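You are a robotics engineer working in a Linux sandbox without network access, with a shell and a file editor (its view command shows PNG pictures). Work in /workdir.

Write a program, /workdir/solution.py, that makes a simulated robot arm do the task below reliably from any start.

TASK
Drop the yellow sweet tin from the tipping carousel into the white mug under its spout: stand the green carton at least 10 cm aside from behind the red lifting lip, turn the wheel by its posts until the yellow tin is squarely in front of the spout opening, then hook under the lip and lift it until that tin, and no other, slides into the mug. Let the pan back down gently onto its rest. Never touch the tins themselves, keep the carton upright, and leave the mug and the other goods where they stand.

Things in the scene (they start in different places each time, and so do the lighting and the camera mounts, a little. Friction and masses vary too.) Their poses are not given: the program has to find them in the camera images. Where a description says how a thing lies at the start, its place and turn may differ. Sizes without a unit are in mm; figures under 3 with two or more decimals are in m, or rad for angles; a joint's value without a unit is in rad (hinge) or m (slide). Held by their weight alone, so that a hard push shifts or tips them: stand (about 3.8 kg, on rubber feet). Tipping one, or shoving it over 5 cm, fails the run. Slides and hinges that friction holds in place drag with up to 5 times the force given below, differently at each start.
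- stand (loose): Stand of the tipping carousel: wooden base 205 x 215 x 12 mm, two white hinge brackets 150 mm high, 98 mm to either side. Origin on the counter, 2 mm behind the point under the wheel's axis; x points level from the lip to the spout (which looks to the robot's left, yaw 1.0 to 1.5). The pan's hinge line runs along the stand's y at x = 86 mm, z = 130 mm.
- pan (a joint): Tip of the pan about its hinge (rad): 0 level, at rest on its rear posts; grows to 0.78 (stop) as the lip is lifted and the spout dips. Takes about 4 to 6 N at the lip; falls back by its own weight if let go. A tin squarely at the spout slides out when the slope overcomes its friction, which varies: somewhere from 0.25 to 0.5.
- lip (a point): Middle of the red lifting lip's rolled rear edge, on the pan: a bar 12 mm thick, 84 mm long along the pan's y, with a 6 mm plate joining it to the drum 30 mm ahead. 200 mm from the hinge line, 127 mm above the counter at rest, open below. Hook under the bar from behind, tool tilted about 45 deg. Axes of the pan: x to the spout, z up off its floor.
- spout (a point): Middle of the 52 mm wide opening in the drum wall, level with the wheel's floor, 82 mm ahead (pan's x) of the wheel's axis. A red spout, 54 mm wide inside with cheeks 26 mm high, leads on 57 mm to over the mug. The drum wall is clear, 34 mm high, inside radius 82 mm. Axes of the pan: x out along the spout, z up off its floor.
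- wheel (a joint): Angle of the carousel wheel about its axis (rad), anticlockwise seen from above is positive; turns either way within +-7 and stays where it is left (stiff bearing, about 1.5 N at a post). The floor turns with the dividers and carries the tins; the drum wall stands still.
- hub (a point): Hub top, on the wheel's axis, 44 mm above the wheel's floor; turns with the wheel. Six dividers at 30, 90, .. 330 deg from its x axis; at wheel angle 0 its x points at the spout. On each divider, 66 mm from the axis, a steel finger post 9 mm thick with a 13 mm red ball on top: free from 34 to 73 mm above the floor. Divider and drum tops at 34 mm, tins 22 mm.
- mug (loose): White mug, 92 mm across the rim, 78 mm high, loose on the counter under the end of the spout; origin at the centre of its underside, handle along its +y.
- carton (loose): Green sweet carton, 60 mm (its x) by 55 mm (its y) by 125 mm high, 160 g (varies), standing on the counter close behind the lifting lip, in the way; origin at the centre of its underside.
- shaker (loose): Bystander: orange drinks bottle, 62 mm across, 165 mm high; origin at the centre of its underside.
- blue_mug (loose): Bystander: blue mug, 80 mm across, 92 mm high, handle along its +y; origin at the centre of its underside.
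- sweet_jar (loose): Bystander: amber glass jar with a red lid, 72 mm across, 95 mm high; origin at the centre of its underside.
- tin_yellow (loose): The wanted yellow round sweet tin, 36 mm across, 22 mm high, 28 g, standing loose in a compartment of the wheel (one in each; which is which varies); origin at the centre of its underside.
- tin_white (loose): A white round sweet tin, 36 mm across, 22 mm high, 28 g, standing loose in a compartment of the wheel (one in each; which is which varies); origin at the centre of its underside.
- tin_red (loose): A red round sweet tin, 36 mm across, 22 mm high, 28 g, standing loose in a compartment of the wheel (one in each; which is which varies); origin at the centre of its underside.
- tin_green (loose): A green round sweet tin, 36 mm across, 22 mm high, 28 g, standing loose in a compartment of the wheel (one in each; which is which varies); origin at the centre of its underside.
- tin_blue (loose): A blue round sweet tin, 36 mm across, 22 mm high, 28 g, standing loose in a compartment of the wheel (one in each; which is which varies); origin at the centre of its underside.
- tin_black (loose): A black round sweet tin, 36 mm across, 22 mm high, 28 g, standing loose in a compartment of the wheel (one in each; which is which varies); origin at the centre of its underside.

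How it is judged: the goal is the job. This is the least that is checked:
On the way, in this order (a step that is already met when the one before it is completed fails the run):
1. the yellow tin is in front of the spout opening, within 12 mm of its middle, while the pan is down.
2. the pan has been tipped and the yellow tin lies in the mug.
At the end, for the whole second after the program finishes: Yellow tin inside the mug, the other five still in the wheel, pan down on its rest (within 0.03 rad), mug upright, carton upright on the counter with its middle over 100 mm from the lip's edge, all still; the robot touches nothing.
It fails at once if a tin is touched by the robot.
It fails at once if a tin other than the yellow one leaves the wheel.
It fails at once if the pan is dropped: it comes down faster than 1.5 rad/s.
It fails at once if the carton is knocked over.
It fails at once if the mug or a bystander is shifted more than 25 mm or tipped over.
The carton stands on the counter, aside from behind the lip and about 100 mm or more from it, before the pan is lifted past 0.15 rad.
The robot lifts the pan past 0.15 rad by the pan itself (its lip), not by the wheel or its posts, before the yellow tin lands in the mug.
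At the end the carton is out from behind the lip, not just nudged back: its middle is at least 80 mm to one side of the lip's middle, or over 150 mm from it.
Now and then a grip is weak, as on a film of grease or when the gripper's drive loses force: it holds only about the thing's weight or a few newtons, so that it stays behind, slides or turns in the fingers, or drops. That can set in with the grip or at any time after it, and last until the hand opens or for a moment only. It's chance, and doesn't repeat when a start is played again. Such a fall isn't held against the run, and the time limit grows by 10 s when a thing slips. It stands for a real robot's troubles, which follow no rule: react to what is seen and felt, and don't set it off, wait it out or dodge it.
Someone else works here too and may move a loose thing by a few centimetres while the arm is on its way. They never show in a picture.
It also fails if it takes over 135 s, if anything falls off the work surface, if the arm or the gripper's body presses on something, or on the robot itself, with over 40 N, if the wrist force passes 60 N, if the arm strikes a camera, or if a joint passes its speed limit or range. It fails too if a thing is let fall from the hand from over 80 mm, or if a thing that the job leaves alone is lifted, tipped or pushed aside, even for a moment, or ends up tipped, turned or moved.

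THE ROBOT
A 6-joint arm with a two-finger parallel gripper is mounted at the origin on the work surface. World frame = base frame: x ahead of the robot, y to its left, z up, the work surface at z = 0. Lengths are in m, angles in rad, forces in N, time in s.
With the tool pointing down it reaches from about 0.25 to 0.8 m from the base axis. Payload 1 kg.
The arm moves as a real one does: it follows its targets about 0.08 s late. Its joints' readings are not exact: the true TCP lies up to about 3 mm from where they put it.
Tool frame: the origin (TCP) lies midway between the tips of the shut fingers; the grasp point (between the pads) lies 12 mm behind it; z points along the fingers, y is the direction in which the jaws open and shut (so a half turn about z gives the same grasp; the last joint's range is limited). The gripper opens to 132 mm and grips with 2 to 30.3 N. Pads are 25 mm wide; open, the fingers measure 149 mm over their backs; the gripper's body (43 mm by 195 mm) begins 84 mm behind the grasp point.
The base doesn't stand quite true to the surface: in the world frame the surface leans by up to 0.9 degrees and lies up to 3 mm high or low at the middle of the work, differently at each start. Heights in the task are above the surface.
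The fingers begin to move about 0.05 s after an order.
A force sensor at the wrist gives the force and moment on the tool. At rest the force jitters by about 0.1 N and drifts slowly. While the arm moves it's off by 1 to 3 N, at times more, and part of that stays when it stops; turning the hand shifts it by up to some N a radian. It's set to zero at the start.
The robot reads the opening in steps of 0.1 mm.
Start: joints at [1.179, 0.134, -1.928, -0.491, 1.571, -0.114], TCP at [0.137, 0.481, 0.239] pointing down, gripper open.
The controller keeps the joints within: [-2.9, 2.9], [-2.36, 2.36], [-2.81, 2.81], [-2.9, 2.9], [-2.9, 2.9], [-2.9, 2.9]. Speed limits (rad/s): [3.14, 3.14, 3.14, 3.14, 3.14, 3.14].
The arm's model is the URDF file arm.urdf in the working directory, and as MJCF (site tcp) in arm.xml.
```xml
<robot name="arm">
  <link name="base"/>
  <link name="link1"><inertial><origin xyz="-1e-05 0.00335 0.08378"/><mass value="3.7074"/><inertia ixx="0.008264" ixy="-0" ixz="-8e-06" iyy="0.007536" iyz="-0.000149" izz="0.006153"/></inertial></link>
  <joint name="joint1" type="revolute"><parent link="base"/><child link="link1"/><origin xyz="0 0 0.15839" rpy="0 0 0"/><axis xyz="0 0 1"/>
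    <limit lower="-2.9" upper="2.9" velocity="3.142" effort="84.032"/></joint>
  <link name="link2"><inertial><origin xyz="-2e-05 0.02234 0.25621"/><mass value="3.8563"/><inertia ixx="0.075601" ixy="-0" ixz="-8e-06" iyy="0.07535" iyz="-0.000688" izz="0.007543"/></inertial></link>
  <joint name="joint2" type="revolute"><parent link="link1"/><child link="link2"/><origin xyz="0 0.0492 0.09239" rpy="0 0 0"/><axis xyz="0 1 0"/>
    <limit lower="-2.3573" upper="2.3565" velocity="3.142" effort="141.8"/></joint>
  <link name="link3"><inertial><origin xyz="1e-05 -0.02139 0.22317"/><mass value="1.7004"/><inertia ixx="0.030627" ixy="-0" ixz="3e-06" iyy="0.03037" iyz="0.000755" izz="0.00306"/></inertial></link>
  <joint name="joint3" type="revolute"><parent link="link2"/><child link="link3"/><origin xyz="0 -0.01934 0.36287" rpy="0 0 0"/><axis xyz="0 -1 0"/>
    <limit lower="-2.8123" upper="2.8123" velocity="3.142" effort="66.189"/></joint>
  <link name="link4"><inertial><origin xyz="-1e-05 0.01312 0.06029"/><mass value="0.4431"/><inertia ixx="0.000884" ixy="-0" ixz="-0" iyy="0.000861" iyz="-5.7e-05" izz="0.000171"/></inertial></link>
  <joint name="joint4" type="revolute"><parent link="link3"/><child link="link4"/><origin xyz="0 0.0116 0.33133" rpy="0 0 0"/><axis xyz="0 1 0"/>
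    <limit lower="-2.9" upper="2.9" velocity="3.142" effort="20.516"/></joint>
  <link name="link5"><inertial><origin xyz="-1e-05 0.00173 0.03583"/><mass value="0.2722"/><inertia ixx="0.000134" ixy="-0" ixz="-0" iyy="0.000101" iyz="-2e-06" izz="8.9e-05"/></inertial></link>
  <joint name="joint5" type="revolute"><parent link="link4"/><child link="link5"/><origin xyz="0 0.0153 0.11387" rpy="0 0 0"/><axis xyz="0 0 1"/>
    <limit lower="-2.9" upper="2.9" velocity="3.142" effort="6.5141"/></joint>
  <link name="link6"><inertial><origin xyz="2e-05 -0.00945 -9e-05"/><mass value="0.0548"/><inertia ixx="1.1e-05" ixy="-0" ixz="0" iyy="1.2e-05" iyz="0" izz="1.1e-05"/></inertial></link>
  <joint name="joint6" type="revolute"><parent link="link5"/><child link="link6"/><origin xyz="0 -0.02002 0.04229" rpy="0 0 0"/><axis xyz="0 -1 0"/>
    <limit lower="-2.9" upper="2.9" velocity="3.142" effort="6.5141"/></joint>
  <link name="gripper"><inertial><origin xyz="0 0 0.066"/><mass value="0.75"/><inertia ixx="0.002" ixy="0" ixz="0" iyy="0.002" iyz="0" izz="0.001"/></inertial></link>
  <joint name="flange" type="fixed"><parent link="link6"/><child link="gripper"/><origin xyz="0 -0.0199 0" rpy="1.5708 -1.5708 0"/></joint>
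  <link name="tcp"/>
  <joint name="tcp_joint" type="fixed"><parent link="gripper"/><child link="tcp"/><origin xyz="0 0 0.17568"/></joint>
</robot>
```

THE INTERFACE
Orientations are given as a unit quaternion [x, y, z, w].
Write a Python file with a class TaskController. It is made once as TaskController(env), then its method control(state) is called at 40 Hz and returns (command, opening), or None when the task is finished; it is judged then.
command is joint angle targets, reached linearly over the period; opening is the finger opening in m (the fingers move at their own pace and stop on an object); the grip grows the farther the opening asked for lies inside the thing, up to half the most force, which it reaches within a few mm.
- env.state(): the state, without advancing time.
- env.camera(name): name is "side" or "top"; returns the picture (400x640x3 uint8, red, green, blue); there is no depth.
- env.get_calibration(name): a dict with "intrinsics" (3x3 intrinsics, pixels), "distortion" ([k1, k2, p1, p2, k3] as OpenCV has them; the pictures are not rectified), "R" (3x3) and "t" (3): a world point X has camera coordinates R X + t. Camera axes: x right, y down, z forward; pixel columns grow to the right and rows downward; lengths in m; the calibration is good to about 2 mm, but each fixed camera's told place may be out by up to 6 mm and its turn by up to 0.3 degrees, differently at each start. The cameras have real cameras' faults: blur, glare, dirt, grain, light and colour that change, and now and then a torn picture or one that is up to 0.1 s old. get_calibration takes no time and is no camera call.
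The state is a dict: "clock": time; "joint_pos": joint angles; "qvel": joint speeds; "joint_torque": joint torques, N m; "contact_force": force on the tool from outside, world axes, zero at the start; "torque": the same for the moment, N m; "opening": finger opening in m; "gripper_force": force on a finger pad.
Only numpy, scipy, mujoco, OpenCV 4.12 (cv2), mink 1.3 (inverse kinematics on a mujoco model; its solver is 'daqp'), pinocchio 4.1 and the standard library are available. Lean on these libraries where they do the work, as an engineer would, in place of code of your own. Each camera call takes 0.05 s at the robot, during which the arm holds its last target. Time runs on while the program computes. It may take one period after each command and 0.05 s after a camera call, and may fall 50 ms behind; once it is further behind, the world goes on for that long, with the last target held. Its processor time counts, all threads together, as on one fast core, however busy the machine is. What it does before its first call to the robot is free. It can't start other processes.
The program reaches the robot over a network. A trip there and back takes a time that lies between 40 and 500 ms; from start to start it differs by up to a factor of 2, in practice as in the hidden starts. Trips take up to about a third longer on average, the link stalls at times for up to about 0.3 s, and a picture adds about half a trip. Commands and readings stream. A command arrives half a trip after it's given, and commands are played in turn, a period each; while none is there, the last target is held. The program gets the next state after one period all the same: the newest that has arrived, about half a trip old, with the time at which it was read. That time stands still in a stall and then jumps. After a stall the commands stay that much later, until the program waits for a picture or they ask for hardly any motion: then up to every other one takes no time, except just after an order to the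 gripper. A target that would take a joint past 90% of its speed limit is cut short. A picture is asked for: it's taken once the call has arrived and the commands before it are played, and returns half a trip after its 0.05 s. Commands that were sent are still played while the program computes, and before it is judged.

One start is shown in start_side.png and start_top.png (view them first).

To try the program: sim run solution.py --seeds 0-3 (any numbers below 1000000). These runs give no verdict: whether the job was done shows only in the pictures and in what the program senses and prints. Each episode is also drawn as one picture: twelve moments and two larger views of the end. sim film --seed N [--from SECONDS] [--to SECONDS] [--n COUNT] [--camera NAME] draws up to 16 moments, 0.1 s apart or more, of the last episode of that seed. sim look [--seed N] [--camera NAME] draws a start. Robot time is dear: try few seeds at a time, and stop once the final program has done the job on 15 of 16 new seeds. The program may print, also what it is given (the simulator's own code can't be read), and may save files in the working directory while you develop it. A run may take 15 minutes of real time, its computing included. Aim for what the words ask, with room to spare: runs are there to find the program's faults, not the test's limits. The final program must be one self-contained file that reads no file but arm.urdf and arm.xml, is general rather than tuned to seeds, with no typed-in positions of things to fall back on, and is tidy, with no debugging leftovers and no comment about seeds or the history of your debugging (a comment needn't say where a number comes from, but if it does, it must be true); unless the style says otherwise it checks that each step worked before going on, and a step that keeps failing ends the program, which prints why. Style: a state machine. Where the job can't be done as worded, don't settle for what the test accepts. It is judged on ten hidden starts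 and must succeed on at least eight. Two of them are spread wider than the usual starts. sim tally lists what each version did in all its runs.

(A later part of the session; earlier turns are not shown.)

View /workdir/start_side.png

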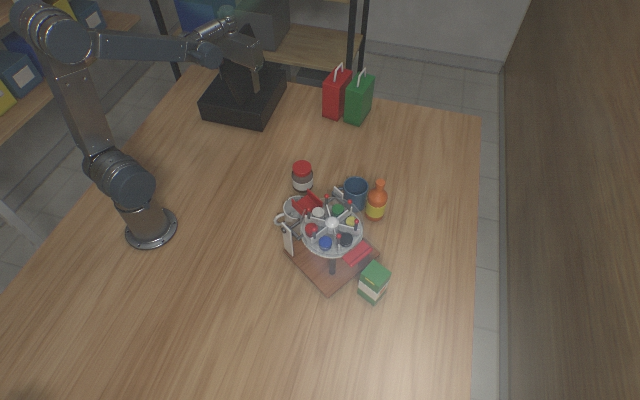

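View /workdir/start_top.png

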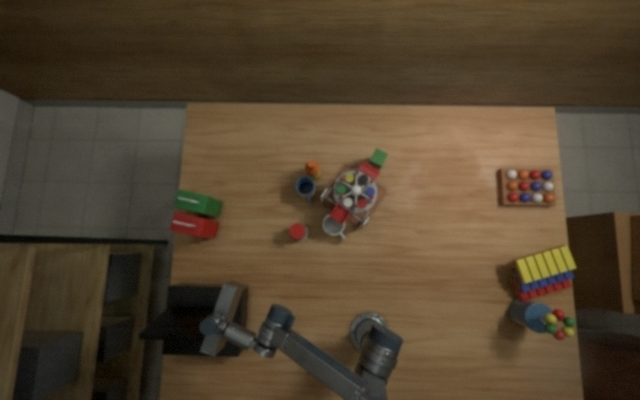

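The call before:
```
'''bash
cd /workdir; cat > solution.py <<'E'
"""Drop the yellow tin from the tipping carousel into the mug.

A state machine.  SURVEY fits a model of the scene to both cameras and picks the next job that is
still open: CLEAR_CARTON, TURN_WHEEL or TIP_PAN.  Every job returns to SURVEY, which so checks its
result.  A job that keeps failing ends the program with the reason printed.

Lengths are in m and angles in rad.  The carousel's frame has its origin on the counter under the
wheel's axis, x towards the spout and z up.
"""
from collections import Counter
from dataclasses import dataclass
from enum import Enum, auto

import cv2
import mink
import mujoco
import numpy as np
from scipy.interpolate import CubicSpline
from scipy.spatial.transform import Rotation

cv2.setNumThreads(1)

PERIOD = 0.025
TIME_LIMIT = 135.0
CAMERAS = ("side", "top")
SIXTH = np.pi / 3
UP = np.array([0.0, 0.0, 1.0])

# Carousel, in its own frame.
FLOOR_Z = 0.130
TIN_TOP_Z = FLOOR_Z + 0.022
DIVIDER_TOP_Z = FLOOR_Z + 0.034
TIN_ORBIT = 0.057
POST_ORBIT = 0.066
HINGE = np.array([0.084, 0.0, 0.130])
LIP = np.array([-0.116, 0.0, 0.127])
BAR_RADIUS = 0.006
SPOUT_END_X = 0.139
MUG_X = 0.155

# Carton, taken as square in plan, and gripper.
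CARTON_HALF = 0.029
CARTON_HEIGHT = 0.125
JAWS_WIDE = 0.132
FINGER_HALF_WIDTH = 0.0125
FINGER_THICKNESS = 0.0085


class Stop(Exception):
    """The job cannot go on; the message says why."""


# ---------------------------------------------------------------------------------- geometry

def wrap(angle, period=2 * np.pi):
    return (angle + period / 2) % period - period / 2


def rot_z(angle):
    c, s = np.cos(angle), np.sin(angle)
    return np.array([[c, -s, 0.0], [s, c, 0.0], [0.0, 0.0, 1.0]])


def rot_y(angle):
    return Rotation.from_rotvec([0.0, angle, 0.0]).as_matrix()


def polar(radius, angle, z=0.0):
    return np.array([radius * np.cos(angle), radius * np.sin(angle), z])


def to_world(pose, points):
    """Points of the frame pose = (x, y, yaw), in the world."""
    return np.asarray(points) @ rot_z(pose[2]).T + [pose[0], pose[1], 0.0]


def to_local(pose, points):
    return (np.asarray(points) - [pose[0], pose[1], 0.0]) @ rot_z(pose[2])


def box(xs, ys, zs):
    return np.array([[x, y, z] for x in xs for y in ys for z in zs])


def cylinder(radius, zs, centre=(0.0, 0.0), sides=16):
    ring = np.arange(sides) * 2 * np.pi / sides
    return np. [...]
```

```text
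      car [547.8  -7.4] [132.8  16.8] 0.4 [ -4.  39.  -2. -55. -48. -78.]
      car [554.3  -5.9] [132.7  16.3] 0.23 [-13.  50.  -1. -83. -49. -89.]
      carton [ 658.7 -136.9] [33.8] 0.35
      carton [ 656.3 -136.8] [35.] 0.27
0 0.99 carton [-167.9   10.2] -0.15 mug [155.4   2.1] tin [ 28.8 -49.6] False place [-182.9  170.     0. ]
[  0.0 s] hooking the lip with the tool tilted 43 deg and skewed -10 deg
0.01
      car [508.9 160.7] [159.   35.9] 0.37 [ -88. -106.   -0.   -1.   54.  -62.]
      car [502.  174.7] [159.1  36.6] 0.23 [ -89. -125.   -1.  -17.   58.  -54.]
      carton [666.6 114.3] [74.8] 0.51
      carton [665.9 114.9] [79.9] 0.32
1 0.91 carton [-169.1   -8. ] 0.12 mug [160.4  -1. ] tin [-28.7  49.2] False place [-184.1  170.     0. ]
[  0.0 s] hooking the lip with the tool tilted 43 deg and skewed -10 deg
0.01
      car [613.  127.2] [135.1  16.3] 0.46 [-33. -54.  -3.  -1.  37. -42.]
      car [613.8 127.7] [134.3  14.9] 0.29 [ -83. -150.   -1.    0.   51. -103.]
      carton [726.6  -3. ] [53.4] 0.51
      carton [718.6  -7. ] [47.7] 0.37
2 1.05 carton [-171.    15.6] 0.13 mug [155.5  -0. ] tin [-29.7  49.8] False place [-186.  170.    0.]
[  0.0 s] hooking the lip with the tool tilted 41 deg and skewed -18 deg
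0.03
      car [551.  -16.9] [148.   22.8] 0.39 [-78. -97.  -1.  42. -70.  -1.]
      car [549.6 -16.7] [149.6  23.6] 0.28 [ -88. -111.    2.   41.  -73.  -17.]
      carton [702.2 -95.6] [69.2] 0.38
      carton [701.6 -96.1] [71.8] 0.19
3 1.19 carton [-170.7  -11. ] 0.19 mug [152.2   0.1] tin [28.2 48.7] False place [-185.7  170.     0. ]
[  0.0 s] hooking the lip with the tool tilted 39 deg and skewed -25 deg
0.03
      car [515.2 136.4] [134.1  15.7] 0.38 [ -95.   -2.   -4.   52.  -68. -119.]
      car [514.5 136.1] [132.8  15.5] 0.23 [-88.   1.  -4.  39. -65. -86.]
      carton [631.3  11. ] [46.2] 0.4
      carton [628.7  12. ] [43.2] 0.32
4 0.87 carton [-169.8    2.1] 0.03 mug [199.8 -47.5] tin [27.6 50.4] False place [-184.8  170.     0. ]
[  0.0 s] hooking the lip with the tool tilted 45 deg and skewed 0 deg
0.0
      car [505.3 229. ] [141.   13.7] 0.49 [ 22.  -0.  -1.  -4.  -6. -29.]
      car [506.3 230.4] [139.5  13.6] 0.26 [  36.  -17.   -2.  -72. -116.  -86.]
      carton [644.1 133.1] [48.8] 0.49
      carton [639.3 129.4] [54.7] 0.32
5 1.31 carton [-167.5  -11.2] -0.0 mug [155.2   3.8] tin [-29.3 -48.5] False place [-182.5  170.     0. ]
[  0.0 s] hooking the lip with the tool tilted 45 deg and skewed 0 deg
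0.0
      car [575.6 128.8] [142.2  29.6] 0.34 [-103.  -85.   -5.   60.   -4. -131.]
      car [571.3 123.2] [142.1  28.6] 0.22 [-90. -77.  -5.  47. -11. -96.]
      carton [708.3  20. ] [50.5] 0.28
      carton [707.4  20.9] [50.6] 0.24
6 0.97 carton [-170.9    0.8] -0.03 mug [ 87.8 -12.8] tin [27.1 50.2] False place [-185.9  170.     0. ]
[  0.0 s] hooking the lip with the tool tilted 43 deg and skewed -10 deg
0.02
      car [441.3 212. ] [138.5  15.6] 0.37 [  -6. -114.   -5.   47.  -88.  -72.]
      car [443.9 208.8] [139.   16.2] 0.27 [  -1. -104.   -5.   42.  -96.  -54.]
      carton [574.1 102.2] [42.9] 0.36
      carton [571.2 102.1] [42.7] 0.24
7 0.97 carton [-169.2   -4.5] -0.1 mug [154.8   3.4] tin [28.3 49.2] False place [-184.2  170.     0. ]
[  0.0 s] hooking the lip with the tool tilted 45 deg and skewed 0 deg
0.01
      car [530.2 189.8] [154.   39.7] 0.35 [ 47. -74.  -1. -96.  -5. -91.]
      car [531.4 194.8] [151.8  39. ] 0.31 [  57.  -89.   -1. -112.    1.  -96.]
      carton [687.3 128.1] [60.2] 0.31
      carton [685.5 129.2] [59.6] 0.26
8 1.15 carton [-167.5  -14.1] -0.05 mug [153.5   4.7] tin [-27.  -50.2] False place [-182.5  170.     0. ]
[  0.0 s] hooking the lip with the tool tilted 43 deg and skewed -10 deg
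0.01
      car [550.   74.1] [155.8  37.4] 0.48 [ -6.  14.  -1. -31. -39. -54.]
      car [559.3  75.3] [155.3  36.8] 0.28 [ -2.  43.  -2. -64. -71. -75.]
      carton [706.4  -3.7] [70.7] 0.48
      carton [704.2  -3.8] [74.1] 0.3
9 0.87 carton [-169.6    9.1] 0.1 mug [163.   -4.3] tin [ 28.6 -50. ] False place [-184.6  170.     0. ]
[  0.0 s] hooking the lip with the tool tilted 39 deg and skewed -25 deg
0.04
      car [489.6 128.9] [136.5  16.2] 0.35 [ -3.  41.  -1. -41. -38. -74.]
      car [492.2 119.6] [135.8  15.9] 0.23 [  -3.   57.   -1.  -86.  -56. -103.]
      carton [619.9  12.5] [54.7] 0.36
      carton [618.   14.2] [51.6] 0.27
10 0.89 carton [-169.2   -8.7] 0.14 mug [156.   -2.3] tin [ 28.6 -50.2] False place [-184.2  170.     0. ]
[  0.0 s] hooking the lip with the tool tilted 45 deg and skewed 0 deg
0.01
      car [525.8  30.5] [132.6   7.6] 0.31 [ -2. -57.   1. -93.  63. -76.]
      car [519.4  32. ] [129.8   8.5] 0.3 [ -4. -47.  -1. -80.  36. -44.]
      carton [645.6 -88.1] [52.1] 0.4
      carton [643.4 -86. ] [60.5] 0.33
11 1.09 carton [-169.3  -13.7] 0.23 mug [150.5   9.9] tin [-29.8  49. ] False place [-184.3  170.     0. ]
[  0.0 s] hooking the lip with the tool tilted 45 deg and skewed 0 deg
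0.01
      car [517.2 244.5] [137.   15.3] 0.3 [ -77. -135.   -4.   62.   -7.  -91.]
      car [525.1 244.6] [135.8  14.8] 0.26 [ -68. -111.   -5.   51.   -4.  -78.]
      carton [641.9 128.8] [40.1] 0.26
      carton [637.2 127.1] [38.8] 0.17
12 1.16 carton [-166.1    2.7] -0.12 mug [154.8   7.4] tin [27.2 51.2] False place [-181.1  170.     0. ]
[  0.0 s] hooking the lip with the tool tilted 45 deg and skewed 0 deg
0.0
      car [576.6  48.5] [140.1  12.6] 0.46 [-28. -31.  -6.  -2.  30. -50.]
      car [584.   51.7] [140.5  13.4] 0.27 [-54. -99.  -3. -13.  46. -98.]
      carton [709.5 -64.7] [50.4] 0.52
      carton [705.5 -65.9] [45.6] 0.32
13 0.96 carton [-171.6    7.4] -0.02 mug [153.3  -2.5] tin [-27.9  50.7] False place [-186.6  170.     0. ]
[  0.0 s] hooking the lip with the tool tilted 41 deg and skewed -18 deg
0.02
      car [555.8  42.8] [157.2  38.9] 0.33 [-107.   -6.   -3.   47.  -90.  -71.]
      car [555.3  51.5] [157.   37.7] 0.27 [-65.  -7.  -6.  27. -65. -47.]
      carton [710.2 -32.1] [77.2] 0.34
      carton [708.9 -32.9] [-10.2] 0.2
14 0.93 carton [-172.9   13.5] 0.19 mug [149.3  -5.2] tin [28.5 48.7] False place [-187.9  170.     0. ]
[  0.0 s] hooking the lip with the tool tilted 39 deg and skewed -25 deg
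0.04
      car [513.3 235. ] [133.3  14. ] 0.35 [-63. -29.  -2. -32.  -3.  38.]
      car [514.  239.1] [132.6  14. ] 0.24 [-100.  -47.   -2.  -69.   -1.   42.]
      carton [631.7 120.5] [34.8] 0.3
      carton [629.7 121.1] [34.3] 0.13
15 0.89 carton [-164.8   -6.5] -0.14 mug [154.6   0.4] tin [-58.3  -0.4] False place [-179.8  170.     0. ]
[  0.0 s] hooking the lip with the tool tilted 45 deg and skewed 0 deg
0.0
(array([0.6219598 , 0.05676065, 0.23939765]), array([[ 9.99999683e-01, -3.67027887e-06,  7.96326724e-04],
       [-3.67320510e-06, -1.00000000e+00,  3.67320510e-06],
       [ 7.96326711e-04, -3.67612901e-06, -9.99999683e-01]]))
[-0.11376487  0.19421291 -1.99182172 -0.61523873  1.57079268 -0.11376855]
[-0.11376497  0.19421301 -1.99182188 -0.61524004  1.57079296 -0.41376865]
```

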